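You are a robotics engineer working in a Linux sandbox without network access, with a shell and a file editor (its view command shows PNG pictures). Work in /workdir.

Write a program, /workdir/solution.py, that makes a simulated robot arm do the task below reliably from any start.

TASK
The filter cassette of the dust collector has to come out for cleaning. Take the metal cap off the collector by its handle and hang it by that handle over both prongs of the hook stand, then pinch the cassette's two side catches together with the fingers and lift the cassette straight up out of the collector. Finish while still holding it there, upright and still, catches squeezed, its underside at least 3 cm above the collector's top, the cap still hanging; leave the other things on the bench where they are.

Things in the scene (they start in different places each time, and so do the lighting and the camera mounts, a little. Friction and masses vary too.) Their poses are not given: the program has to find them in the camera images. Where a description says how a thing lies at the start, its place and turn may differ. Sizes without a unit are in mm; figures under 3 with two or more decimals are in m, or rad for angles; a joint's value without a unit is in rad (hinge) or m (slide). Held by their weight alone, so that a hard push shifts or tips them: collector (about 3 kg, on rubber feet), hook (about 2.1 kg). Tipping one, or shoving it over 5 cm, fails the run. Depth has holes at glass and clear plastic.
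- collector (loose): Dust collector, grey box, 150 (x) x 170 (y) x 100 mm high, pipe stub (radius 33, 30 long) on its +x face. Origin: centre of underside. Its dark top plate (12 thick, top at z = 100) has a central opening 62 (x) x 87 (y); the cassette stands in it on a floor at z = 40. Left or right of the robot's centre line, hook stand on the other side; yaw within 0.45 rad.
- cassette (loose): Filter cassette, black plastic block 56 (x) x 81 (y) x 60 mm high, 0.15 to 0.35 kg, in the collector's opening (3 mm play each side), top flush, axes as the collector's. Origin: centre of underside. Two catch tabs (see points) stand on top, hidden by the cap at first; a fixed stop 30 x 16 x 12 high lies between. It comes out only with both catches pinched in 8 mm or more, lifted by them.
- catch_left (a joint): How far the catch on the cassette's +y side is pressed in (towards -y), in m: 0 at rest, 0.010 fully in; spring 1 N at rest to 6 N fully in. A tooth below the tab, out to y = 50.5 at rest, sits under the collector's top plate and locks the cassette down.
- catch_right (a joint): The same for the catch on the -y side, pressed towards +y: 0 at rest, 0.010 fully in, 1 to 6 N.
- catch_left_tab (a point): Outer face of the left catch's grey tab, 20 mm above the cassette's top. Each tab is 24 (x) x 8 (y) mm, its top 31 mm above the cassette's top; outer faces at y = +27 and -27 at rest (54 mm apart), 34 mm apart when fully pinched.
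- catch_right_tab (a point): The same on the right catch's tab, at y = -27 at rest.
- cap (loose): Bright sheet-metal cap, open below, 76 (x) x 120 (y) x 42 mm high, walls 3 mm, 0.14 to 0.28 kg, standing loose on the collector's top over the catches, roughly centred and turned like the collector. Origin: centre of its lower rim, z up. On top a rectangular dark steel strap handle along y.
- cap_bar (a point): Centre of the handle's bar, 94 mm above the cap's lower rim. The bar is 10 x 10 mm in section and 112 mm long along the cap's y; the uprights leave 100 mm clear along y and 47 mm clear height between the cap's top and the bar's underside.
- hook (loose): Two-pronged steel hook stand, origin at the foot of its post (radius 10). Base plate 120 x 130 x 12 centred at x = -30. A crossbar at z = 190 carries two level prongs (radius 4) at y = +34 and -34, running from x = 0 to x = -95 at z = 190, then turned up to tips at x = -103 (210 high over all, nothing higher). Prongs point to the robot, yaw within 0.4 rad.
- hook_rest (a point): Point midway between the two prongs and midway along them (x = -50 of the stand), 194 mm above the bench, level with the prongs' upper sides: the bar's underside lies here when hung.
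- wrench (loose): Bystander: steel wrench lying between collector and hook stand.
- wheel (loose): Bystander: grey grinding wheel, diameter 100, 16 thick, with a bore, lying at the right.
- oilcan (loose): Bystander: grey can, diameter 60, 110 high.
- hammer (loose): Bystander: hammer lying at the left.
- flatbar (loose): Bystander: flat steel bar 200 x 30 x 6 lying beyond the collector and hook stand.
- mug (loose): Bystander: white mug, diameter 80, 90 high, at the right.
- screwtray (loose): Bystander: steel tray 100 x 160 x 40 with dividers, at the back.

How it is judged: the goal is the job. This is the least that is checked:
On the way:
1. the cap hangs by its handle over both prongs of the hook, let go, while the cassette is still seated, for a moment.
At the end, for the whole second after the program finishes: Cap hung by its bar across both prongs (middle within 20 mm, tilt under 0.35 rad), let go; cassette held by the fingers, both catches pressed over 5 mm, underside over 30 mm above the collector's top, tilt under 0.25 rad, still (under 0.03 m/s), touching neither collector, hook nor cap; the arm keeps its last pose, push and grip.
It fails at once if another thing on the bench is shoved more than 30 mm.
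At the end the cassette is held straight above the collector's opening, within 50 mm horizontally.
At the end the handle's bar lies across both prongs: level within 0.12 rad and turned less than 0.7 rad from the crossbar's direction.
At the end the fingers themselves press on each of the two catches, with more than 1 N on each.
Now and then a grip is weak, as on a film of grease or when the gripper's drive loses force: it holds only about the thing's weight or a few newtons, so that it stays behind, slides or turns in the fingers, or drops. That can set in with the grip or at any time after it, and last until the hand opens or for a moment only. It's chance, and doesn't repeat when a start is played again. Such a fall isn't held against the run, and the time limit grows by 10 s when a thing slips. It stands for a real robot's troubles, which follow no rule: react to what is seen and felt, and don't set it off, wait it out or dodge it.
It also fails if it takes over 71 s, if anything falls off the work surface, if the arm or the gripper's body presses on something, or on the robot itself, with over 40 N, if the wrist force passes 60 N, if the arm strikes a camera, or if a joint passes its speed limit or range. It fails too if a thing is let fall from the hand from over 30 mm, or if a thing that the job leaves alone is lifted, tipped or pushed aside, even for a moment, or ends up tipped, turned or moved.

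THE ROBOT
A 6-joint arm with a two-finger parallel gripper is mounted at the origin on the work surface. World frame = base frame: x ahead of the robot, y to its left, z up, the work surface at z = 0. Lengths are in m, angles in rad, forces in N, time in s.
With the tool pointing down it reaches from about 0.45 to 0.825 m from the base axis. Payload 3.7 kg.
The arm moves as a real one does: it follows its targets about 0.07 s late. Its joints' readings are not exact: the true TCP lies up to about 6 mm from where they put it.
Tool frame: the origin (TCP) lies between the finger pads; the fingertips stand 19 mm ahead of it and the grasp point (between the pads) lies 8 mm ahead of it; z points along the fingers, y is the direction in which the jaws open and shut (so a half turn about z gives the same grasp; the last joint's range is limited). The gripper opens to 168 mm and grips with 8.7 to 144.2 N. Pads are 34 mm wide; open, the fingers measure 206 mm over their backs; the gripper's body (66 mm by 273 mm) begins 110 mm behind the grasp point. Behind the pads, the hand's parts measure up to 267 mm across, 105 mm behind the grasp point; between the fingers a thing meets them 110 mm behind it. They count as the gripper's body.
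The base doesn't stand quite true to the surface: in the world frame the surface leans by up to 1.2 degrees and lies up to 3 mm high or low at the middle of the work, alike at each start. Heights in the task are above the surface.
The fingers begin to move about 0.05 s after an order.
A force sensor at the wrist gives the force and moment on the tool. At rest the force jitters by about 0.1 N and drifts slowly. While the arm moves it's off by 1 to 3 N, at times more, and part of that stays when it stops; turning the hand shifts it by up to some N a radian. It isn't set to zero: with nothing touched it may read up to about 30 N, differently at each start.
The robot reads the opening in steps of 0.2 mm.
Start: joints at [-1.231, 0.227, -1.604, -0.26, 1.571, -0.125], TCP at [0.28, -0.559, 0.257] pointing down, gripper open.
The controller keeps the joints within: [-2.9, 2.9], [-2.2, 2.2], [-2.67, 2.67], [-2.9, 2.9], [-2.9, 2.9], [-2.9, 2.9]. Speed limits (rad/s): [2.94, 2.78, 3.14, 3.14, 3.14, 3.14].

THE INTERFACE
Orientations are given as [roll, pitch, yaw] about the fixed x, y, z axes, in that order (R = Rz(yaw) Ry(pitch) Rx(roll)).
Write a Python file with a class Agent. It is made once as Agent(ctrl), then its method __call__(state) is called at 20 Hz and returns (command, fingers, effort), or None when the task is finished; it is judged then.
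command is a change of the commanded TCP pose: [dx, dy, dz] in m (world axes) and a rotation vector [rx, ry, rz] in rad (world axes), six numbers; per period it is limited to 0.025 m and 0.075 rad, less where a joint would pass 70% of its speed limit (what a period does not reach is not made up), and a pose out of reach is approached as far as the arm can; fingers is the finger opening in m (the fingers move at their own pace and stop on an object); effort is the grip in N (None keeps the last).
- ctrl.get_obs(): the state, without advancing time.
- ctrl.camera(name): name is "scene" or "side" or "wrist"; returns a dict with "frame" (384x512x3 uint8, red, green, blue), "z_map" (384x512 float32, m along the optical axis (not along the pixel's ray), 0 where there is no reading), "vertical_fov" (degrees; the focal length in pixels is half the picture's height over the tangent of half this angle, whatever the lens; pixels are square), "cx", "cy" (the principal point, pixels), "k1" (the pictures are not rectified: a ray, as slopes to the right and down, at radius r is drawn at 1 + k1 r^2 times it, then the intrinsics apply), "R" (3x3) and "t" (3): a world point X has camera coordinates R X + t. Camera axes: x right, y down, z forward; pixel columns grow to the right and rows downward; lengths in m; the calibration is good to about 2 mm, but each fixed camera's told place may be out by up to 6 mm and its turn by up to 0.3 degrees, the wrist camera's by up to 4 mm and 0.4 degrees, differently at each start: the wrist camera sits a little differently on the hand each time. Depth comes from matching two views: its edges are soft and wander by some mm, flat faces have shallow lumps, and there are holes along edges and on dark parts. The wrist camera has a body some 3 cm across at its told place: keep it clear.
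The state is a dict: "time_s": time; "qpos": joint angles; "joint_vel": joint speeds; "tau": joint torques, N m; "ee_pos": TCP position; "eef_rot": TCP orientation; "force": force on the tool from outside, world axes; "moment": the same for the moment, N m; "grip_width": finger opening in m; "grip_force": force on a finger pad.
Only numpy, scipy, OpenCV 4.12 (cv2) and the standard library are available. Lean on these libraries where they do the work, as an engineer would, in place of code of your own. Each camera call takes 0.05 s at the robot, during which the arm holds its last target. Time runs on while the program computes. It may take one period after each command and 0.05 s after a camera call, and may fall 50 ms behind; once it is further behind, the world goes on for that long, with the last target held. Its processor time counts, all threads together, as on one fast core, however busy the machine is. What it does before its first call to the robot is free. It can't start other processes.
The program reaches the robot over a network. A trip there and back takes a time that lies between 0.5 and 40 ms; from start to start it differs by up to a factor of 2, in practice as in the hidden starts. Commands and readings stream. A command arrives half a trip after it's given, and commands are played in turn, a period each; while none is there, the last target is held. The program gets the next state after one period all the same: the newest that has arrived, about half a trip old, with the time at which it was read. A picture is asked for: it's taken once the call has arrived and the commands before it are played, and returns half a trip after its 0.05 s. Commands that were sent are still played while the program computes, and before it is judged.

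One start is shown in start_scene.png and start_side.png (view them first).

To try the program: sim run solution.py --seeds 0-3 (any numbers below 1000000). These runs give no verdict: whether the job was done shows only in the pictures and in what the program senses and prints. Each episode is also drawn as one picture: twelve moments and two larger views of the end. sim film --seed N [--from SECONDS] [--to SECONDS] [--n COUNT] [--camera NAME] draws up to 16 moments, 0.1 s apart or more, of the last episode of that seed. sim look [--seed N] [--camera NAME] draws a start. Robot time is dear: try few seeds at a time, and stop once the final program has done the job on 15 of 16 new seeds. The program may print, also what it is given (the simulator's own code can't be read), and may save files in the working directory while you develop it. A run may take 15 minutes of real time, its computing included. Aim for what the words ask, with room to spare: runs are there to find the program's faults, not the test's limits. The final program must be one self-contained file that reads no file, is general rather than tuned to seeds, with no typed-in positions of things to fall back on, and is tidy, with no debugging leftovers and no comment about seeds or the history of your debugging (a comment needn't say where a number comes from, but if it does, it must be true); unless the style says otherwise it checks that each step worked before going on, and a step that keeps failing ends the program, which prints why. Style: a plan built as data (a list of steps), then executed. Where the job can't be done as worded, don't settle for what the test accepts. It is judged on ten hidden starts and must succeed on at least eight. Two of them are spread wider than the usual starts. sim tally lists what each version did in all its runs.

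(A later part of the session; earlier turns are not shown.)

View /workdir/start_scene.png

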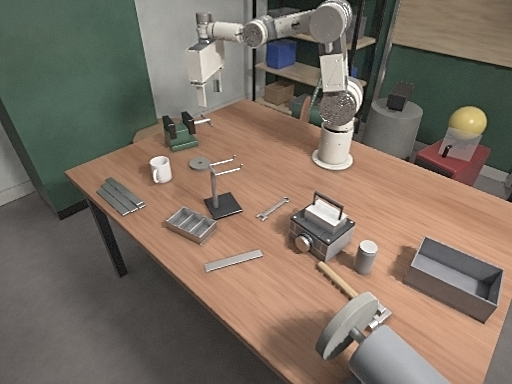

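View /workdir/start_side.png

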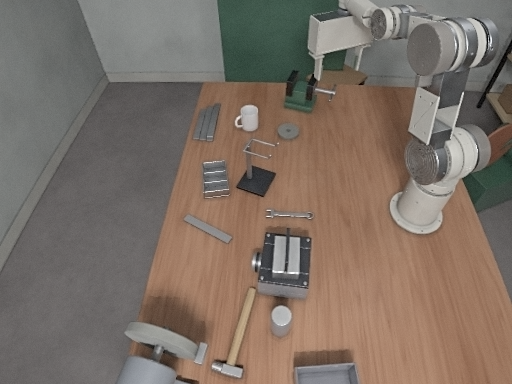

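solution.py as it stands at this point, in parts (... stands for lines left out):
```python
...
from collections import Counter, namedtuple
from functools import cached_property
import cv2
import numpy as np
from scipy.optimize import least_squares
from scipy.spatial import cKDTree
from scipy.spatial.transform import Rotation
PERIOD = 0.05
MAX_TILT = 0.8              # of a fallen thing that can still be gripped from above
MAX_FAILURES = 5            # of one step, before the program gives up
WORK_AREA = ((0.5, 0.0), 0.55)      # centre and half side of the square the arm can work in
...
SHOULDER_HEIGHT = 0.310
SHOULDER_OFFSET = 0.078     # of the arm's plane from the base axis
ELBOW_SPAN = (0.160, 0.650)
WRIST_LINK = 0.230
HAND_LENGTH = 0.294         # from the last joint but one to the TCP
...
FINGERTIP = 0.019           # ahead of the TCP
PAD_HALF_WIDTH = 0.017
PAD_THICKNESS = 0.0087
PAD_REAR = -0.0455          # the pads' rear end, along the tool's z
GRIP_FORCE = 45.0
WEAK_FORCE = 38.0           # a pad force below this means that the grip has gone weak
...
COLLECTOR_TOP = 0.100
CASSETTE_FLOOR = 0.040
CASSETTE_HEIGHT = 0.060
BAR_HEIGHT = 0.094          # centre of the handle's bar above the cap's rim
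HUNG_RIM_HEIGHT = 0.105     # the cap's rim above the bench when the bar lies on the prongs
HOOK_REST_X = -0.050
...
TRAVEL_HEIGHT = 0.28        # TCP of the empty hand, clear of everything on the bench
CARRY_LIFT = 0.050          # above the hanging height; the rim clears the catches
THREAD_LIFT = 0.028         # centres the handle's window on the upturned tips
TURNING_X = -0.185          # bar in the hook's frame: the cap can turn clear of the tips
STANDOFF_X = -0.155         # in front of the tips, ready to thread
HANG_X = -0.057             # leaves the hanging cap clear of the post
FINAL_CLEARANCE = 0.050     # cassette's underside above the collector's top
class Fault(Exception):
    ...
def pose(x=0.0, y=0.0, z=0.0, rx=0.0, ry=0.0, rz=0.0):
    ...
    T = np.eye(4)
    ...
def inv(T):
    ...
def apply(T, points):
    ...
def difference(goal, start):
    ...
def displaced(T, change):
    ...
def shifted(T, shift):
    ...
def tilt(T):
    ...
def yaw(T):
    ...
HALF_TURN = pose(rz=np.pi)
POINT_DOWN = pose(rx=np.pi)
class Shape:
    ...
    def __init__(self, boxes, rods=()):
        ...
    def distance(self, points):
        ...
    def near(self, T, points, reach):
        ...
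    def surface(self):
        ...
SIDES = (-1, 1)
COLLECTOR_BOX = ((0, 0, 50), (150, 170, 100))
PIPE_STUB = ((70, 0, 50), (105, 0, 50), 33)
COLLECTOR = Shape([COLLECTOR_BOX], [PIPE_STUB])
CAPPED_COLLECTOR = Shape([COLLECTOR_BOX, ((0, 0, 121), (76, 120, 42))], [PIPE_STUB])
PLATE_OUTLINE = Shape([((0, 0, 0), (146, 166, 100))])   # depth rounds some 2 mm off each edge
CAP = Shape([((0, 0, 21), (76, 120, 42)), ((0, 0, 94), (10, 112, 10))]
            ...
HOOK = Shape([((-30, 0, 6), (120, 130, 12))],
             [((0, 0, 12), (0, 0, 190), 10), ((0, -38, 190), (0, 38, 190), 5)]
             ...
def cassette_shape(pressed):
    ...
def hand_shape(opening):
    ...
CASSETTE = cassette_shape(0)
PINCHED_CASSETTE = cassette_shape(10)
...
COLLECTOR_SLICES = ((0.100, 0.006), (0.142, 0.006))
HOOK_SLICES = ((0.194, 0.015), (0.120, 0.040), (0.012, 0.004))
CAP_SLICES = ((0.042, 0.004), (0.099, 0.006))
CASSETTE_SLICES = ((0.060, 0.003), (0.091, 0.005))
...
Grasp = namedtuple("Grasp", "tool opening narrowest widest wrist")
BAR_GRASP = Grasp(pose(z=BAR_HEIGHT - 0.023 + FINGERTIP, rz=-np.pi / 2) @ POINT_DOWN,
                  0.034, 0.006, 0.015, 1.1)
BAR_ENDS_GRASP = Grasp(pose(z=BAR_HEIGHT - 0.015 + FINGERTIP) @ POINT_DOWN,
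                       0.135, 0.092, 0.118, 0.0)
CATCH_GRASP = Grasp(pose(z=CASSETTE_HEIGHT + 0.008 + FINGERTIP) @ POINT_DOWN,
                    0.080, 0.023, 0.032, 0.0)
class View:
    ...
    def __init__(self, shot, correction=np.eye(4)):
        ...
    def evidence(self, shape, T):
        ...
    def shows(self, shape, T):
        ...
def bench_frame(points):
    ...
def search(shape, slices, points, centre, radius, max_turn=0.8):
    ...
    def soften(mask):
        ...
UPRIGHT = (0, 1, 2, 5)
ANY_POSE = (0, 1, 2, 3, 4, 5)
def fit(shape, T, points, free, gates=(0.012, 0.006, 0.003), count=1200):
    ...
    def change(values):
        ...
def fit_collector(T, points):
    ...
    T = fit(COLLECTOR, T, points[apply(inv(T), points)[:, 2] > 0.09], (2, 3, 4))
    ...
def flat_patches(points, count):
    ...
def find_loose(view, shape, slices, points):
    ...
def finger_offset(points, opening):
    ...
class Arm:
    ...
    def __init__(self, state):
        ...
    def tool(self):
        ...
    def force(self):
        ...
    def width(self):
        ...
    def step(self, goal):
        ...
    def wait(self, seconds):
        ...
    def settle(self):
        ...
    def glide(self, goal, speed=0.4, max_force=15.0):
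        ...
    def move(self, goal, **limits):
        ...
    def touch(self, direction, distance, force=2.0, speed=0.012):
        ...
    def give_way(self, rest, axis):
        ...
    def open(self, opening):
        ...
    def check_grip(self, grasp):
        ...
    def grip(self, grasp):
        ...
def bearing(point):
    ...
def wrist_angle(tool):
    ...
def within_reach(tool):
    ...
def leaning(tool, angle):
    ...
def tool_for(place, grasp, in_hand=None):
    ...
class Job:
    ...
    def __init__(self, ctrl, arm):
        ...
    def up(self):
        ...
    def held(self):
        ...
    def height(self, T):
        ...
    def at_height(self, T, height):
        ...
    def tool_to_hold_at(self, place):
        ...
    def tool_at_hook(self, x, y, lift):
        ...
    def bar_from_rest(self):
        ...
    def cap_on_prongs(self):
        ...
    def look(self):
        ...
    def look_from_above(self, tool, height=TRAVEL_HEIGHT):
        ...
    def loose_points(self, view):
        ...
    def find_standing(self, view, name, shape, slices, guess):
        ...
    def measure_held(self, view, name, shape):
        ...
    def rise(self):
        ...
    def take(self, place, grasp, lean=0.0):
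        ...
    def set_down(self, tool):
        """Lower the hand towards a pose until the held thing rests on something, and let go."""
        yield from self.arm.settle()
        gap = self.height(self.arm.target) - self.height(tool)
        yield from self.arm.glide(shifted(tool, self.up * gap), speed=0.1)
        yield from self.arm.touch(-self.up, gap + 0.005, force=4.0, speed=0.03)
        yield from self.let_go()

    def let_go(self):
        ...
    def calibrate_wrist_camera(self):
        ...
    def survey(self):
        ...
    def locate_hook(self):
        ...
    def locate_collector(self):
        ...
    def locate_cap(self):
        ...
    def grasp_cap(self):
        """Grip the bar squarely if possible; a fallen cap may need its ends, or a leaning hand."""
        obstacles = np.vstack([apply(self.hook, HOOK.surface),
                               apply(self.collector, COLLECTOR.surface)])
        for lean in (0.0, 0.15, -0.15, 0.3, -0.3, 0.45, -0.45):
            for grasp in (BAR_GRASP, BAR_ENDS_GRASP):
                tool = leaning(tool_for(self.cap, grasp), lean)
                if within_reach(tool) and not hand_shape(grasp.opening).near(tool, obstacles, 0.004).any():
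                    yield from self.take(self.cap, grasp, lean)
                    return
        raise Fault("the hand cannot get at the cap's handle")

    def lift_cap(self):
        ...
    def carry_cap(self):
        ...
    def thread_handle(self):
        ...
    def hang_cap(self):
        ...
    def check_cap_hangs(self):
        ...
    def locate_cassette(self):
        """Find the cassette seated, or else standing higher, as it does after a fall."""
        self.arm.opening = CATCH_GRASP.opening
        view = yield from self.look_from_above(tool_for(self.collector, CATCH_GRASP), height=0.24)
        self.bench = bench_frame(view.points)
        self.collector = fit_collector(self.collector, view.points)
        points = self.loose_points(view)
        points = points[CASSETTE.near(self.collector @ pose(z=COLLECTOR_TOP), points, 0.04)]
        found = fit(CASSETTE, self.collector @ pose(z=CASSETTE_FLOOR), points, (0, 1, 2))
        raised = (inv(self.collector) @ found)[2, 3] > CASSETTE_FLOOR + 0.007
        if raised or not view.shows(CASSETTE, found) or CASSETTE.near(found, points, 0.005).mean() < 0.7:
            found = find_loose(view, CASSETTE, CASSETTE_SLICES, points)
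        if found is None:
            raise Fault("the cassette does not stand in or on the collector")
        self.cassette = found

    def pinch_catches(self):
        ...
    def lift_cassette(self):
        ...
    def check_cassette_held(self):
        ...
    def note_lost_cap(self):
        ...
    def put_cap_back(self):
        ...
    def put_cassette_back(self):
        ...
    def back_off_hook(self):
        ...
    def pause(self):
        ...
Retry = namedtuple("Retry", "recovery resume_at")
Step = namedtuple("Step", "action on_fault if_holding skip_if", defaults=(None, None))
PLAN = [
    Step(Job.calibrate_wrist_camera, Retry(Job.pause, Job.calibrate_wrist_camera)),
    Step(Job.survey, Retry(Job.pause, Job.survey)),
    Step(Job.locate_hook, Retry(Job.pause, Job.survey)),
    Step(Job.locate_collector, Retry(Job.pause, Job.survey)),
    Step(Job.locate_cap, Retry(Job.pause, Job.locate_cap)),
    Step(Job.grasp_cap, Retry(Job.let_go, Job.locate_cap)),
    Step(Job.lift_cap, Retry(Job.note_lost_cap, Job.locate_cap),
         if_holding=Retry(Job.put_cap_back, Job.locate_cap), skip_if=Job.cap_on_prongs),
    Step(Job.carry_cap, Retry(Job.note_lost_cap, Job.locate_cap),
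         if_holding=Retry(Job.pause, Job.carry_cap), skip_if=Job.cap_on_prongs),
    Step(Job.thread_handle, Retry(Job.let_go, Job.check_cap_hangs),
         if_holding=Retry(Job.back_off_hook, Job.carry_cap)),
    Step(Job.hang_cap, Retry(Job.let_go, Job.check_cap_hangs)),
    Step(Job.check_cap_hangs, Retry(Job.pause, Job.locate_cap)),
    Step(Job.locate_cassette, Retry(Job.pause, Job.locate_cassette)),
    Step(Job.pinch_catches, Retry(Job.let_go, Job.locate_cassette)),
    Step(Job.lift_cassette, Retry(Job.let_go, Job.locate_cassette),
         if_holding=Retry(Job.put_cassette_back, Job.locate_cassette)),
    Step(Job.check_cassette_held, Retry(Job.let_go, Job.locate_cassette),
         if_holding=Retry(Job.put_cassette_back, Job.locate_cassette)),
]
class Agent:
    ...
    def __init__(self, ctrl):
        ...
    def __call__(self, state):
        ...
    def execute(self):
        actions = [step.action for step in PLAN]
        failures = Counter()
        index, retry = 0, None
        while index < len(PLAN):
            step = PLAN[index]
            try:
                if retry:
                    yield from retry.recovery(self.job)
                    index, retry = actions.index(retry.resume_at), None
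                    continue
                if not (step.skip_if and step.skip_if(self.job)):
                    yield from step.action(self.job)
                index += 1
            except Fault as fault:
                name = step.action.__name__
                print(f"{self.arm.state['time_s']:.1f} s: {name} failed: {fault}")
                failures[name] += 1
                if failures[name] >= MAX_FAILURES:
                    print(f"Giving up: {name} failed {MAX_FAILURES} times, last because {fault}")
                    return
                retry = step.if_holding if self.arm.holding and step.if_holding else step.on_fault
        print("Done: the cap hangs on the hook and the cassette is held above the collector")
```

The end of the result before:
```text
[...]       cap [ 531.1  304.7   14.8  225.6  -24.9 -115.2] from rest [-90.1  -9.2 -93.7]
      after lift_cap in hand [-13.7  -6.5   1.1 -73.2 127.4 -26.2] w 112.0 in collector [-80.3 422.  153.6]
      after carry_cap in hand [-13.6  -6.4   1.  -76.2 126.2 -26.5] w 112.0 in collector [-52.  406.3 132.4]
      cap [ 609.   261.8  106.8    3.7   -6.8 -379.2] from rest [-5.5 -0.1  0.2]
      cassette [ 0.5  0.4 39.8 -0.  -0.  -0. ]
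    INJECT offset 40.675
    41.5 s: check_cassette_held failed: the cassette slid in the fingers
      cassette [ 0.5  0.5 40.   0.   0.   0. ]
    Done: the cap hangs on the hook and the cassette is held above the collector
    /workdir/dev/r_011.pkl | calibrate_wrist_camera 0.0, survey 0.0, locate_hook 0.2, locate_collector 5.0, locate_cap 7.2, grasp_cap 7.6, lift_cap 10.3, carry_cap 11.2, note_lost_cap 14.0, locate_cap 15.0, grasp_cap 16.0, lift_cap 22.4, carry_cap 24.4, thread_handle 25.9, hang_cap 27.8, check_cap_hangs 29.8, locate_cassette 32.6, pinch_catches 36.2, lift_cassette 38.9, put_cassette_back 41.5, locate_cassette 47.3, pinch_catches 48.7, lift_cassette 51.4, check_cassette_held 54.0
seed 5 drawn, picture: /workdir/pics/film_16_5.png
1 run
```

```bash
cd /workdir; python3 - <<'E'
s=open('solution.py').read()
def rep(a,b,n=1):
    global s
    assert s.count(a)>=1,a
    s=s.replace(a,b)
rep('''        yield from self.arm.touch(-self.up, gap + 0.005, force=4.0, speed=0.03)
''','''        if not (yield from self.arm.touch(-self.up, gap - 0.006, force=4.0, speed=0.03)):
            yield from self.arm.touch(-self.up, 0.012, force=3.0)
''')
rep('''        print("Done: the cap hangs on the hook and the cassette is held above the collector")
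''','''        print("Done:", self.job.summary())
''')
rep('''    # Looking
''','''    def summary(self):
        x, y, z = 1000 * (inv(self.collector) @ self.held)[:3, 3]
        return (f"the cap hangs {1000 * np.linalg.norm(self.bar_from_rest()):.0f} mm from the "
                f"middle of the prongs; the cassette is {z - 1000 * COLLECTOR_TOP:.0f} mm above "
                f"the collector and {np.hypot(x, y):.0f} mm off its centre, pinched with "
                f"{self.arm.state['grip_force']:.0f} N at {1000 * self.arm.width:.0f} mm")

    # Looking
''')
rep('''                if within_reach(tool) and not hand_shape(grasp.opening).near(tool, obstacles, 0.004).any():
''','''                blocked = hand_shape(grasp.opening).near(tool, obstacles, 0.004).any()
                if within_reach(tool) and not blocked:
''')
rep('''        raised = (inv(self.collector) @ found)[2, 3] > CASSETTE_FLOOR + 0.007
        if raised or not view.shows(CASSETTE, found) or CASSETTE.near(found, points, 0.005).mean() < 0.7:
''','''        seated = ((inv(self.collector) @ found)[2, 3] < CASSETTE_FLOOR + 0.007
                  and view.shows(CASSETTE, found)
                  and CASSETTE.near(found, points, 0.005).mean() > 0.7)
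        if not seated:
''')
open('solution.py','w').write(s)
E
cat solution.py; awk 'length>100' solution.py
```

View /workdir/pics/film_16_5.png

```text
"""Hang the dust collector's cap on the hook stand, then lift out the filter cassette.

The job is the list PLAN at the end of this file. Each step is a generator that yields one
robot command per period and raises Fault if its check fails; Agent executes the list.
Poses are 4x4 matrices, lengths are in m, and shapes are written in mm.
"""

from collections import Counter, namedtuple
from functools import cached_property

import cv2
import numpy as np
from scipy.optimize import least_squares
from scipy.spatial import cKDTree
from scipy.spatial.transform import Rotation

PERIOD = 0.05
MAX_TILT = 0.8              # of a fallen thing that can still be gripped from above
MAX_FAILURES = 5            # of one step, before the program gives up
WORK_AREA = ((0.5, 0.0), 0.55)      # centre and half side of the square the arm can work in

# The arm
SHOULDER_HEIGHT = 0.310
SHOULDER_OFFSET = 0.078     # of the arm's plane from the base axis
ELBOW_SPAN = (0.160, 0.650)
WRIST_LINK = 0.230
HAND_LENGTH = 0.294         # from the last joint but one to the TCP

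# The hand
FINGERTIP = 0.019           # ahead of the TCP
PAD_HALF_WIDTH = 0.017
PAD_THICKNESS = 0.0087
PAD_REAR = -0.0455          # the pads' rear end, along the tool's z
GRIP_FORCE = 45.0
WEAK_FORCE = 38.0           # a pad force below this means that the grip has gone weak

# The things
COLLECTOR_TOP = 0.100
CASSETTE_FLOOR = 0.040
CASSETTE_HEIGHT = 0.060
BAR_HEIGHT = 0.094          # centre of the handle's bar above the cap's rim
HUNG_RIM_HEIGHT = 0.105     # the cap's rim above the bench when the bar lies on the prongs
HOOK_REST_X = -0.050

# The motions
TRAVEL_HEIGHT = 0.28        # TCP of the empty hand, clear of everything on the bench
CARRY_LIFT = 0.050          # above the hanging height; the rim clears the catches
THREAD_LIFT = 0.028         # centres the handle's window on the upturned tips
TURNING_X = -0.185          # bar in the hook's frame: the cap can turn clear of the tips
STANDOFF_X = -0.155         # in front of the tips, ready to thread
HANG_X = -0.057             # leaves the hanging cap clear of the post
FINAL_CLEARANCE = 0.050     # cassette's underside above the collector's top


class Fault(Exception):
    """A step did not work."""


# ---------------------------------------------------------------------------- geometry

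def pose(x=0.0, y=0.0, z=0.0, rx=0.0, ry=0.0, rz=0.0):
    """Pose from a position and a rotation vector."""
    T = np.eye(4)
    T[:3, :3] = cv2.Rodrigues(np.array([rx, ry, rz], float))[0]
    T[:3, 3] = x, y, z
    return T


def inv(T):
    return np.linalg.inv(T)


def apply(T, points):
    return points @ T[:3, :3].T + T[:3, 3]


def difference(goal, start):
    """Shift and rotation vector, in world axes, that take start to goal."""
    turn = Rotation.from_matrix(goal[:3, :3] @ start[:3, :3].T).as_rotvec()
    return np.r_[goal[:3, 3] - start[:3, 3], turn]


def displaced(T, change):
    """T after a shift and a rotation about its own origin, both in world axes."""
    moved = pose(0, 0, 0, *change[3:]) @ T
    moved[:3, 3] = T[:3, 3] + change[:3]
    return moved


def shifted(T, shift):
    return pose(*shift) @ T


def tilt(T):
    return np.arccos(np.clip(T[2, 2], -1, 1))


def yaw(T):
    return np.arctan2(T[1, 0], T[0, 0])


HALF_TURN = pose(rz=np.pi)
POINT_DOWN = pose(rx=np.pi)


class Shape:
    """A union of boxes (centre, size) and round rods (end, end, radius), given in mm."""

    def __init__(self, boxes, rods=()):
        self.boxes = [(np.array(c) / 1000, np.array(size) / 2000) for c, size in boxes]
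        self.rods = [(np.array(a) / 1000, np.array(b) / 1000, r / 1000) for a, b, r in rods]
        corners = [c + s * half for c, half in self.boxes for s in (-1, 1)]
        corners += [end + s * r for *ends, r in self.rods for end in ends for s in (-1, 1)]
        self.low, self.high = np.min(corners, axis=0), np.max(corners, axis=0)

    def distance(self, points):
        """Signed distance from the surface, negative inside."""
        nearest = np.full(len(points), np.inf)
        for centre, half in self.boxes:
            q = np.abs(points - centre) - half
            outside = np.linalg.norm(np.maximum(q, 0), axis=1)
            nearest = np.minimum(nearest, outside + np.minimum(q.max(axis=1), 0))
        for a, b, radius in self.rods:
            length = np.linalg.norm(b - a)
            offset, axis = points - (a + b) / 2, (b - a) / length
            along = offset @ axis
            side = np.linalg.norm(offset - np.outer(along, axis), axis=1) - radius
            end = np.abs(along) - length / 2
            outside = np.hypot(np.maximum(side, 0), np.maximum(end, 0))
            nearest = np.minimum(nearest, outside + np.minimum(np.maximum(side, end), 0))
        return nearest

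    def near(self, T, points, reach):
        """Mask of the points inside or within reach of the shape placed at T."""
        local = apply(inv(T), points)
        mask = np.all((local > self.low - reach) & (local < self.high + reach), axis=1)
        mask[mask] = self.distance(local[mask]) < reach
        return mask

    @cached_property
    def surface(self):
        """Points 4 mm apart on the top and sides."""
        axes = [np.arange(lo, hi + 0.004, 0.004) for lo, hi in zip(self.low, self.high)]
        grid = np.stack(np.meshgrid(*axes), axis=-1).reshape(-1, 3)
        return grid[(np.abs(self.distance(grid)) < 0.0021) & (grid[:, 2] > 0.002)]


SIDES = (-1, 1)
COLLECTOR_BOX = ((0, 0, 50), (150, 170, 100))
PIPE_STUB = ((70, 0, 50), (105, 0, 50), 33)
COLLECTOR = Shape([COLLECTOR_BOX], [PIPE_STUB])
CAPPED_COLLECTOR = Shape([COLLECTOR_BOX, ((0, 0, 121), (76, 120, 42))], [PIPE_STUB])
PLATE_OUTLINE = Shape([((0, 0, 0), (146, 166, 100))])   # depth rounds some 2 mm off each edge
CAP = Shape([((0, 0, 21), (76, 120, 42)), ((0, 0, 94), (10, 112, 10))]
            + [((0, 53 * s, 66), (10, 6, 48)) for s in SIDES])
HOOK = Shape([((-30, 0, 6), (120, 130, 12))],
             [((0, 0, 12), (0, 0, 190), 10), ((0, -38, 190), (0, 38, 190), 5)]
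             + [((0, 34 * s, 190), (-95, 34 * s, 190), 4) for s in SIDES]
             + [((-95, 34 * s, 190), (-104, 34 * s, 208), 4) for s in SIDES])


def cassette_shape(pressed):
    """The cassette with both catches pressed in by so many mm."""
    return Shape([((0, 0, 30), (56, 81, 60)), ((0, 0, 66), (30, 16, 12))]
                 + [((0, (23 - pressed) * s, 75.5), (24, 8, 31)) for s in SIDES])


def hand_shape(opening):
    """Gripper body, wrist camera and fingers in the tool frame."""
    middle = 500 * opening + 9.5
    return Shape([((0, 0, -172), (66, 273, 150)), ((86, -11, -201), (40, 40, 40))]
                 + [((0, middle * s, -40), (34, 19, 118)) for s in SIDES])


CASSETTE = cassette_shape(0)
PINCHED_CASSETTE = cassette_shape(10)

# Horizontal slices (height, half thickness) by which things are recognised from above
COLLECTOR_SLICES = ((0.100, 0.006), (0.142, 0.006))
HOOK_SLICES = ((0.194, 0.015), (0.120, 0.040), (0.012, 0.004))
CAP_SLICES = ((0.042, 0.004), (0.099, 0.006))
CASSETTE_SLICES = ((0.060, 0.003), (0.091, 0.005))

# A grasp: the tool in the thing's frame, the opening before it, the least and greatest reading
# when it has closed (the pads' V-grooves let narrow parts sink in), and the preferred angle of
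# the last joint.
Grasp = namedtuple("Grasp", "tool opening narrowest widest wrist")

BAR_GRASP = Grasp(pose(z=BAR_HEIGHT - 0.023 + FINGERTIP, rz=-np.pi / 2) @ POINT_DOWN,
                  0.034, 0.006, 0.015, 1.1)
BAR_ENDS_GRASP = Grasp(pose(z=BAR_HEIGHT - 0.015 + FINGERTIP) @ POINT_DOWN,
                       0.135, 0.092, 0.118, 0.0)
CATCH_GRASP = Grasp(pose(z=CASSETTE_HEIGHT + 0.008 + FINGERTIP) @ POINT_DOWN,
                    0.080, 0.023, 0.032, 0.0)


# -------------------------------------------------------------------------- perception

class View:
    """One depth picture as points in the world frame."""

    def __init__(self, shot, correction=np.eye(4)):
        self.depth = shot["z_map"]
        focal = self.depth.shape[0] / 2 / np.tan(np.radians(shot["vertical_fov"]) / 2)
        self.focal, self.k1 = focal, shot["k1"]
        self.centre = np.array([shot["cx"], shot["cy"]])
        to_camera = np.eye(4)
        to_camera[:3, :3], to_camera[:3, 3] = shot["R"], shot["t"]
        self.camera = inv(to_camera) @ correction

        rows, columns = np.nonzero(self.depth > 0)
        matrix = np.array([[focal, 0, shot["cx"]], [0, focal, shot["cy"]], [0, 0, 1]])
        pixels = np.c_[columns, rows].astype(np.float32)[:, None]
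        rays = cv2.undistortPoints(pixels, matrix, np.array([self.k1, 0, 0, 0]))[:, 0]
        local = np.c_[rays, np.ones(len(rays))] * self.depth[rows, columns, None]
        self.points = apply(self.camera, local)

    def evidence(self, shape, T):
        """Shares of the shape's surface, placed at T, that are seen and that are seen through."""
        local = apply(inv(self.camera) @ T, shape.surface)
        slopes = local[:, :2] / local[:, 2:]
        scale = self.focal * (1 + self.k1 * np.sum(slopes ** 2, axis=1, keepdims=True))
        pixels = np.rint(slopes * scale + self.centre).astype(int)
        inside = np.all((pixels >= 0) & (pixels < self.depth.shape[::-1]), axis=1)
        columns, rows = pixels[inside].T
        expected = local[inside, 2]
        nearest = cv2.erode(self.depth, np.ones((5, 5)))
        seen = np.abs(self.depth[rows, columns] - expected) < 0.005
        through = nearest[rows, columns] > expected + 0.008
        return seen.sum() / len(local), through.sum() / len(local)

    def shows(self, shape, T):
        seen, through = self.evidence(shape, T)
        return seen > 0.05 and through < 0.15 * seen


def bench_frame(points):
    """Frame that lies in the bench's surface, near the world's origin and axes."""
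    reach = np.hypot(points[:, 0], points[:, 1])
    low = points[(np.abs(points[:, 2]) < 0.03) & (points[:, 0] > 0.15) & (reach < 0.9)][::7]
    if len(low) < 200:
        raise Fault("the bench is not in view")
    design = np.c_[low[:, :2], np.ones(len(low))]
    plane = np.array([0, 0, np.median(low[:, 2])])
    for gate in (0.012, 0.007, 0.004, 0.003):
        close = np.abs(design @ plane - low[:, 2]) < gate
        plane = np.linalg.lstsq(design[close], low[close, 2], rcond=None)[0]
    return pose(z=plane[2], rx=plane[1], ry=-plane[0])


def search(shape, slices, points, centre, radius, max_turn=0.8):
    """Pose on the plane z = 0 at which the shape best matches the points, and its score (0 to 1)."""
    cell, half = 0.004, 32
    size = 2 * (int(radius / cell) + half) + 1
    corner = np.asarray(centre) - cell * (size // 2)
    ticks = cell * np.arange(-half, half + 1)
    grid = np.stack(np.meshgrid(ticks, ticks, indexing="ij"), axis=-1).reshape(-1, 2)

    def soften(mask):
        return cv2.GaussianBlur(mask.astype(np.float32), (0, 0), 1.2)

    maps = []
    for height, thickness in slices:
        cells = np.rint((points[np.abs(points[:, 2] - height) < thickness, :2] - corner) / cell)
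        cells = cells[np.all((cells >= 0) & (cells < size), axis=1)].astype(int)
        occupied = np.zeros((size, size), bool)
        occupied[tuple(cells.T)] = True
        maps.append(soften(occupied))

    best_score, best = 0.0, None
    for turn in np.arange(-max_turn, max_turn + 0.01, 0.1):
        score = 0
        for (height, _), observed in zip(slices, maps):
            probes = apply(pose(rz=-turn), np.c_[grid, np.full(len(grid), height + 0.002)])
            gap = shape.distance(probes).reshape(len(ticks), -1)
            template = soften((gap > 0) & (gap < 0.005))
            overlap = 2 * cv2.matchTemplate(observed, template, cv2.TM_CCORR)
            mismatch = cv2.matchTemplate(observed, template, cv2.TM_SQDIFF)
            score = score + overlap / (overlap + mismatch) / len(slices)
        if score.max() > best_score:
            place = corner + cell * (np.array(np.unravel_index(score.argmax(), score.shape)) + half)
            best_score, best = score.max(), pose(*place, rz=turn)
    return best, best_score


UPRIGHT = (0, 1, 2, 5)
ANY_POSE = (0, 1, 2, 3, 4, 5)


def fit(shape, T, points, free, gates=(0.012, 0.006, 0.003), count=1200):
    """Refine the pose T so that the shape's surface passes through the points near it.

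    free lists which of x, y, z, rx, ry, rz, in the shape's own axes, may change.
    """
    def change(values):
        full = np.zeros(6)
        full[list(free)] = values
        return pose(*full)

    for gate in gates:
        local = apply(inv(T), points[shape.near(T, points, gate)])
        local = local[shape.distance(local) > -gate]
        if len(local) < 30:
            break
        local = local[np.random.default_rng(0).permutation(len(local))[:count]]
        result = least_squares(lambda v: shape.distance(apply(inv(change(v)), local)),
                               np.zeros(len(free)), loss="soft_l1", f_scale=0.001, max_nfev=15,
                               x_scale=np.where(np.array(free) < 3, 0.005, 0.08))
        T = T @ change(result.x)
    return T


def fit_collector(T, points):
    """Refine the collector's pose by the plane of its top plate and then by the plate's outline."""
    T = fit(COLLECTOR, T, points[apply(inv(T), points)[:, 2] > 0.09], (2, 3, 4))
    local = apply(inv(T), points)
    top = local[np.all(np.abs(local - (0, 0, COLLECTOR_TOP)) < (0.11, 0.11, 0.004), axis=1)]
    if len(top) < 1000:
        raise Fault("the collector's top plate is not in view")
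    mask = np.zeros((221, 221), np.uint8)
    columns, rows = np.rint(top[:, :2] * 1000 + 110).astype(int).T
    mask[rows, columns] = 1
    for operation in (cv2.MORPH_CLOSE, cv2.MORPH_OPEN):
        mask = cv2.morphologyEx(mask, operation, np.ones((5, 5)))
    contours, _ = cv2.findContours(mask, cv2.RETR_EXTERNAL, cv2.CHAIN_APPROX_NONE)
    outline = (max(contours, key=cv2.contourArea)[:, 0] - 110) / 1000
    return T @ fit(PLATE_OUTLINE, np.eye(4), np.pad(outline, ((0, 0), (0, 1))), (0, 1, 5))


def flat_patches(points, count):
    """Frames, z upward, on the largest flat and roughly level patches among the points."""
    random = np.random.default_rng(0)
    for _ in range(count):
        if len(points) < 200:
            return
        tree, patches = cKDTree(points), []
        for point in points[random.choice(len(points), 40)]:
            patch = points[tree.query(point, 150)[1]]
            for _ in range(2):
                normal = np.linalg.eigh(np.cov(patch.T))[1][:, 0]
                mask = np.abs((points - patch.mean(axis=0)) @ normal) < 0.002
                mask &= np.linalg.norm(points - point, axis=1) < 0.09
                if mask.sum() < 100 or abs(normal[2]) < np.cos(MAX_TILT):
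                    break
                patch = points[mask]
            else:
                patches.append((mask, normal * np.sign(normal[2])))
        if not patches:
            return
        mask, normal = max(patches, key=lambda found: found[0].sum())
< truncated lines 351-615 >
... shape, slices, guess):
        """Exact pose of a thing that stands on the bench near the guess."""
        self.bench = bench_frame(view.points)
        level = apply(inv(self.bench), view.points)
        rough, score = search(shape, slices, level, (inv(self.bench) @ guess)[:2, 3], 0.06)
        if score > 0.4:
            found = self.bench @ fit(shape, rough, level[level[:, 2] > 0.02], UPRIGHT)
            if view.shows(shape, found):
                return found
        raise Fault(f"the {name} is not where the fixed cameras showed it")

    def measure_held(self, view, name, shape):
        """Update how the thing lies in the hand; returns how far it has slid and turned there."""
        found = fit(shape, self.held, self.loose_points(view), ANY_POSE,
                    gates=(0.03, 0.012, 0.006, 0.003))
        if not view.shows(shape, found):
            raise Fault(f"the {name} is not in the hand as expected")
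        before, self.in_hand = self.in_hand, inv(self.arm.tool) @ found
        change = difference(inv(self.in_hand), inv(before))
        return np.linalg.norm(change[:3]), np.linalg.norm(change[3:])

    # Handling

    def rise(self):
        if self.height(self.arm.target) < TRAVEL_HEIGHT - 0.01:
            yield from self.arm.glide(self.at_height(self.arm.target, TRAVEL_HEIGHT), speed=0.25)

    def take(self, place, grasp, lean=0.0):
        """Come down on the thing at place and grip it."""
        square = tool_for(place, grasp)
        tool = leaning(square, lean)
        above = tool @ pose(z=-0.045)
        # The pads turn the thing square to themselves; only a lean about the jaws' axis remains.
        remaining = difference(tool, square)[3:] @ tool[:3, 1]
        self.grasp, self.in_hand = grasp, inv(grasp.tool @ pose(ry=remaining))
        self.taken_at = tool
        yield from self.arm.open(grasp.opening)
        if self.height(above) < 0.16:
            yield from self.arm.glide(self.at_height(above, self.height(self.arm.target)))
        yield from self.arm.glide(above, speed=0.25)
        yield from self.arm.move(tool, speed=0.08, max_force=8.0)
        self.unloaded = self.arm.force
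        yield from self.arm.grip(grasp)

    def set_down(self, tool):
        """Lower the hand towards a pose until the held thing rests on something, and let go."""
        yield from self.arm.settle()
        gap = self.height(self.arm.target) - self.height(tool)
        yield from self.arm.glide(shifted(tool, self.up * gap), speed=0.1)
        if not (yield from self.arm.touch(-self.up, gap - 0.006, force=4.0, speed=0.03)):
            yield from self.arm.touch(-self.up, 0.012, force=3.0)
        yield from self.let_go()

    def let_go(self):
        if self.grasp is not None:
            yield from self.arm.open(self.grasp.opening)
        yield from self.arm.settle()
        yield from self.rise()

    # The steps

    def calibrate_wrist_camera(self):
        yield from self.arm.wait(PERIOD)
        view = View(self.ctrl.camera("wrist"))
        tool = self.arm.tool
        offset = finger_offset(apply(inv(tool), view.points), self.arm.width)
        self.camera_correction = pose(*(-view.camera[:3, :3].T @ tool[:3, :3] @ offset))

    def survey(self):
        """Find collector and hook stand roughly, with the fixed cameras."""
        yield from self.arm.wait(PERIOD)
        clouds = [View(self.ctrl.camera(name)).points for name in ("scene", "side")]
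        benches = [bench_frame(cloud) for cloud in clouds]
        level = np.vstack([apply(inv(bench), cloud) for bench, cloud in zip(benches, clouds)])
        reach = np.hypot(level[:, 0], level[:, 1])
        level = level[(reach > 0.25) & (reach < 0.95) & (level[:, 0] > 0.15)]
        collector, score = search(CAPPED_COLLECTOR, COLLECTOR_SLICES, level, *WORK_AREA)
        if score < 0.4:
            raise Fault("the fixed cameras show no collector")
        level = level[~CAPPED_COLLECTOR.near(collector, level, 0.04)]
        hook, score = search(HOOK, HOOK_SLICES, level, *WORK_AREA)
        if score < 0.2:
            raise Fault("the fixed cameras show no hook stand")
        self.bench = benches[0]
        self.collector, self.hook = self.bench @ collector, self.bench @ hook

    def locate_hook(self):
        self.arm.opening = BAR_GRASP.opening
        view = yield from self.look_from_above(tool_for(self.hook @ pose(HOOK_REST_X), BAR_GRASP))
        self.hook = self.find_standing(view, "hook stand", HOOK, HOOK_SLICES, self.hook)

    def locate_collector(self):
        view = yield from self.look_from_above(tool_for(self.collector, BAR_GRASP))
        rough = self.find_standing(view, "collector", CAPPED_COLLECTOR, COLLECTOR_SLICES,
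                                   self.collector)
        self.collector = fit_collector(rough, view.points)
        self.cap = self.collector @ pose(z=COLLECTOR_TOP)

    def locate_cap(self):
        """Find the cap at or near the place where it was last known to be."""
        view = yield from self.look_from_above(tool_for(self.cap, BAR_GRASP))
        points = self.loose_points(view)
        points = points[np.linalg.norm(points[:, :2] - self.cap[:2, 3], axis=1) < 0.25]
        found = find_loose(view, CAP, CAP_SLICES, points)
        if found is None:
            raise Fault("no upright cap is to be seen; it may have fallen over")
        self.cap = found

    def grasp_cap(self):
        """Grip the bar squarely if possible; a fallen cap may need its ends, or a leaning hand."""
        obstacles = np.vstack([apply(self.hook, HOOK.surface),
                               apply(self.collector, COLLECTOR.surface)])
        for lean in (0.0, 0.15, -0.15, 0.3, -0.3, 0.45, -0.45):
            for grasp in (BAR_GRASP, BAR_ENDS_GRASP):
                tool = leaning(tool_for(self.cap, grasp), lean)
                blocked = hand_shape(grasp.opening).near(tool, obstacles, 0.004).any()
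                if within_reach(tool) and not blocked:
                    yield from self.take(self.cap, grasp, lean)
                    return
        raise Fault("the hand cannot get at the cap's handle")

    def lift_cap(self):
        x, y, z = (inv(self.hook) @ self.cap)[:3, 3]
        away = min(TURNING_X - x, 0) if abs(y) < 0.1 else 0
        rise = max(HUNG_RIM_HEIGHT + CARRY_LIFT - z, 0.04)
        goal = shifted(self.arm.target, self.hook[:3, :3] @ (away, 0, rise))
        yield from self.arm.move(goal, speed=0.15)
        self.arm.check_grip(self.grasp)
        slid, turned = self.measure_held(self.look(), "cap", CAP)
        if slid > 0.007 or turned > 0.35:
            raise Fault("the cap slid in the fingers")

    def carry_cap(self):
        """Come round to the front of the prongs; there, measure cap and hook in one picture."""
        side = np.clip((inv(self.hook) @ self.held)[1, 3], -0.12, 0.12)
        yield from self.arm.glide(self.tool_at_hook(TURNING_X, side, CARRY_LIFT), speed=0.3)
        yield from self.arm.glide(self.tool_at_hook(STANDOFF_X, 0, THREAD_LIFT), speed=0.3)
        yield from self.arm.settle()
        view = self.look()
        self.measure_held(view, "cap", CAP)
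        hook = fit(HOOK, self.hook, view.points[~CAP.near(self.held, view.points, 0.008)], UPRIGHT)
        if view.shows(HOOK, hook):
            self.hook = hook

    def thread_handle(self):
        """Pass the handle over the tips, stopping at less than the push that would tip the stand."""
        if not self.cap_on_prongs():
            yield from self.arm.glide(self.tool_at_hook(STANDOFF_X, 0, THREAD_LIFT), speed=0.04)
        goal = self.tool_at_hook(HANG_X, 0, THREAD_LIFT)
        yield from self.arm.glide(goal, speed=0.1, max_force=3.5)

    def hang_cap(self):
        yield from self.arm.glide(self.tool_at_hook(HANG_X, 0, 0.006), speed=0.035, max_force=5.0)
        if not (yield from self.arm.touch(-self.up, 0.016)):
            raise Fault("the bar did not meet the prongs")
        yield from self.arm.open(self.grasp.opening)

    def check_cap_hangs(self):
        self.cap = self.hook @ pose(HANG_X, 0, HUNG_RIM_HEIGHT)
        yield from self.locate_cap()
        central = np.all(np.abs(self.bar_from_rest()) < (0.014, 0.010, 0.005))
        if not central or tilt(inv(self.hook) @ self.cap) > 0.08:
            raise Fault("the cap does not hang in the middle of both prongs")

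    def locate_cassette(self):
        """Find the cassette seated, or else standing higher, as it does after a fall."""
        self.arm.opening = CATCH_GRASP.opening
        view = yield from self.look_from_above(tool_for(self.collector, CATCH_GRASP), height=0.24)
        self.bench = bench_frame(view.points)
        self.collector = fit_collector(self.collector, view.points)
        points = self.loose_points(view)
        points = points[CASSETTE.near(self.collector @ pose(z=COLLECTOR_TOP), points, 0.04)]
        found = fit(CASSETTE, self.collector @ pose(z=CASSETTE_FLOOR), points, (0, 1, 2))
        seated = ((inv(self.collector) @ found)[2, 3] < CASSETTE_FLOOR + 0.007
                  and view.shows(CASSETTE, found)
                  and CASSETTE.near(found, points, 0.005).mean() > 0.7)
        if not seated:
            found = find_loose(view, CASSETTE, CASSETTE_SLICES, points)
        if found is None:
            raise Fault("the cassette does not stand in or on the collector")
        self.cassette = found

    def pinch_catches(self):
        yield from self.take(self.cassette, CATCH_GRASP)

    def lift_cassette(self):
        """Draw the cassette straight up, giving way to the sides of the opening."""
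        axis = self.collector[:3, 2]
        rise = COLLECTOR_TOP + FINAL_CLEARANCE - (inv(self.collector) @ self.held)[2, 3]
        done = 0.0
        while done < rise:
            stride = min(0.0006 + 0.15 * done, 0.003, 0.0005 + 0.25 * (rise - done))
            done += stride
            shift = axis * stride + self.arm.give_way(self.unloaded, axis)
            yield from self.arm.step(shifted(self.arm.target, shift))
            if (self.unloaded - self.arm.force) @ axis > 14:
                raise Fault("the cassette is stuck")
        above = self.collector @ pose(z=COLLECTOR_TOP + FINAL_CLEARANCE)
        yield from self.arm.glide(self.tool_to_hold_at(above), speed=0.05)
        yield from self.arm.settle()

    def check_cassette_held(self):
        """Two pictures: it sits as it was gripped, and it is not creeping."""
        for allowed, pause in ((0.005, 0.3), (0.002, PERIOD)):
            slid, turned = self.measure_held(self.look(), "cassette", PINCHED_CASSETTE)
            if slid > allowed or turned > 0.08:
                raise Fault("the cassette slid in the fingers")
            yield from self.arm.wait(pause)
            self.arm.check_grip(self.grasp)
        x, y, z = (inv(self.collector) @ self.held)[:3, 3]
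        if np.hypot(x, y) > 0.015 or z < COLLECTOR_TOP + 0.04 or tilt(self.held) > 0.12:
            raise Fault("the cassette is not upright above the opening")

    # The recoveries

    def note_lost_cap(self):
        self.cap = self.held
        yield from self.let_go()

    def put_cap_back(self):
        yield from self.set_down(self.taken_at)

    def put_cassette_back(self):
        yield from self.set_down(self.tool_to_hold_at(self.cassette))

    def back_off_hook(self):
        yield from self.arm.settle()
        x = (inv(self.hook) @ self.held)[0, 3]
        if not self.cap_on_prongs():
            retreat = self.hook[:3, 0] * (STANDOFF_X - x)
            yield from self.arm.glide(shifted(self.arm.target, retreat), 0.08, max_force=10.0)

    def pause(self):
        yield from self.arm.settle()


# ---------------------------------------------------------------------------- the plan

# After a fault a step's Retry is followed: first its recovery, then the plan from resume_at on.
# if_holding takes the place of on_fault while the hand still holds something.
Retry = namedtuple("Retry", "recovery resume_at")
Step = namedtuple("Step", "action on_fault if_holding skip_if", defaults=(None, None))

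PLAN = [
    Step(Job.calibrate_wrist_camera, Retry(Job.pause, Job.calibrate_wrist_camera)),
    Step(Job.survey, Retry(Job.pause, Job.survey)),
    Step(Job.locate_hook, Retry(Job.pause, Job.survey)),
    Step(Job.locate_collector, Retry(Job.pause, Job.survey)),
    Step(Job.locate_cap, Retry(Job.pause, Job.locate_cap)),
    Step(Job.grasp_cap, Retry(Job.let_go, Job.locate_cap)),
    Step(Job.lift_cap, Retry(Job.note_lost_cap, Job.locate_cap),
         if_holding=Retry(Job.put_cap_back, Job.locate_cap), skip_if=Job.cap_on_prongs),
    Step(Job.carry_cap, Retry(Job.note_lost_cap, Job.locate_cap),
         if_holding=Retry(Job.pause, Job.carry_cap), skip_if=Job.cap_on_prongs),
    Step(Job.thread_handle, Retry(Job.let_go, Job.check_cap_hangs),
         if_holding=Retry(Job.back_off_hook, Job.carry_cap)),
    Step(Job.hang_cap, Retry(Job.let_go, Job.check_cap_hangs)),
    Step(Job.check_cap_hangs, Retry(Job.pause, Job.locate_cap)),
    Step(Job.locate_cassette, Retry(Job.pause, Job.locate_cassette)),
    Step(Job.pinch_catches, Retry(Job.let_go, Job.locate_cassette)),
    Step(Job.lift_cassette, Retry(Job.let_go, Job.locate_cassette),
         if_holding=Retry(Job.put_cassette_back, Job.locate_cassette)),
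    Step(Job.check_cassette_held, Retry(Job.let_go, Job.locate_cassette),
         if_holding=Retry(Job.put_cassette_back, Job.locate_cassette)),
]


class Agent:
    """Executes PLAN, one command per call."""

    def __init__(self, ctrl):
        self.arm = Arm(ctrl.get_obs())
        self.job = Job(ctrl, self.arm)
        self.commands = self.execute()

    def __call__(self, state):
        self.arm.state = state
        return next(self.commands, None)

    def execute(self):
        actions = [step.action for step in PLAN]
        failures = Counter()
        index, retry = 0, None
        while index < len(PLAN):
            step = PLAN[index]
            try:
                if retry:
                    yield from retry.recovery(self.job)
                    index, retry = actions.index(retry.resume_at), None
                    continue
                if not (step.skip_if and step.skip_if(self.job)):
                    yield from step.action(self.job)
                index += 1
            except Fault as fault:
                name = step.action.__name__
                print(f"{self.arm.state['time_s']:.1f} s: {name} failed: {fault}")
                failures[name] += 1
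                if failures[name] >= MAX_FAILURES:
                    print(f"Giving up: {name} failed {MAX_FAILURES} times, last because {fault}")
                    return
                retry = step.if_holding if self.arm.holding and step.if_holding else step.on_fault
        print("Done:", self.job.summary())
    """Pose on the plane z = 0 at which the shape best matches the points, and its score (0 to 1)."""
        """Pass the handle over the tips, stopping at less than the push that would tip the stand."""
```

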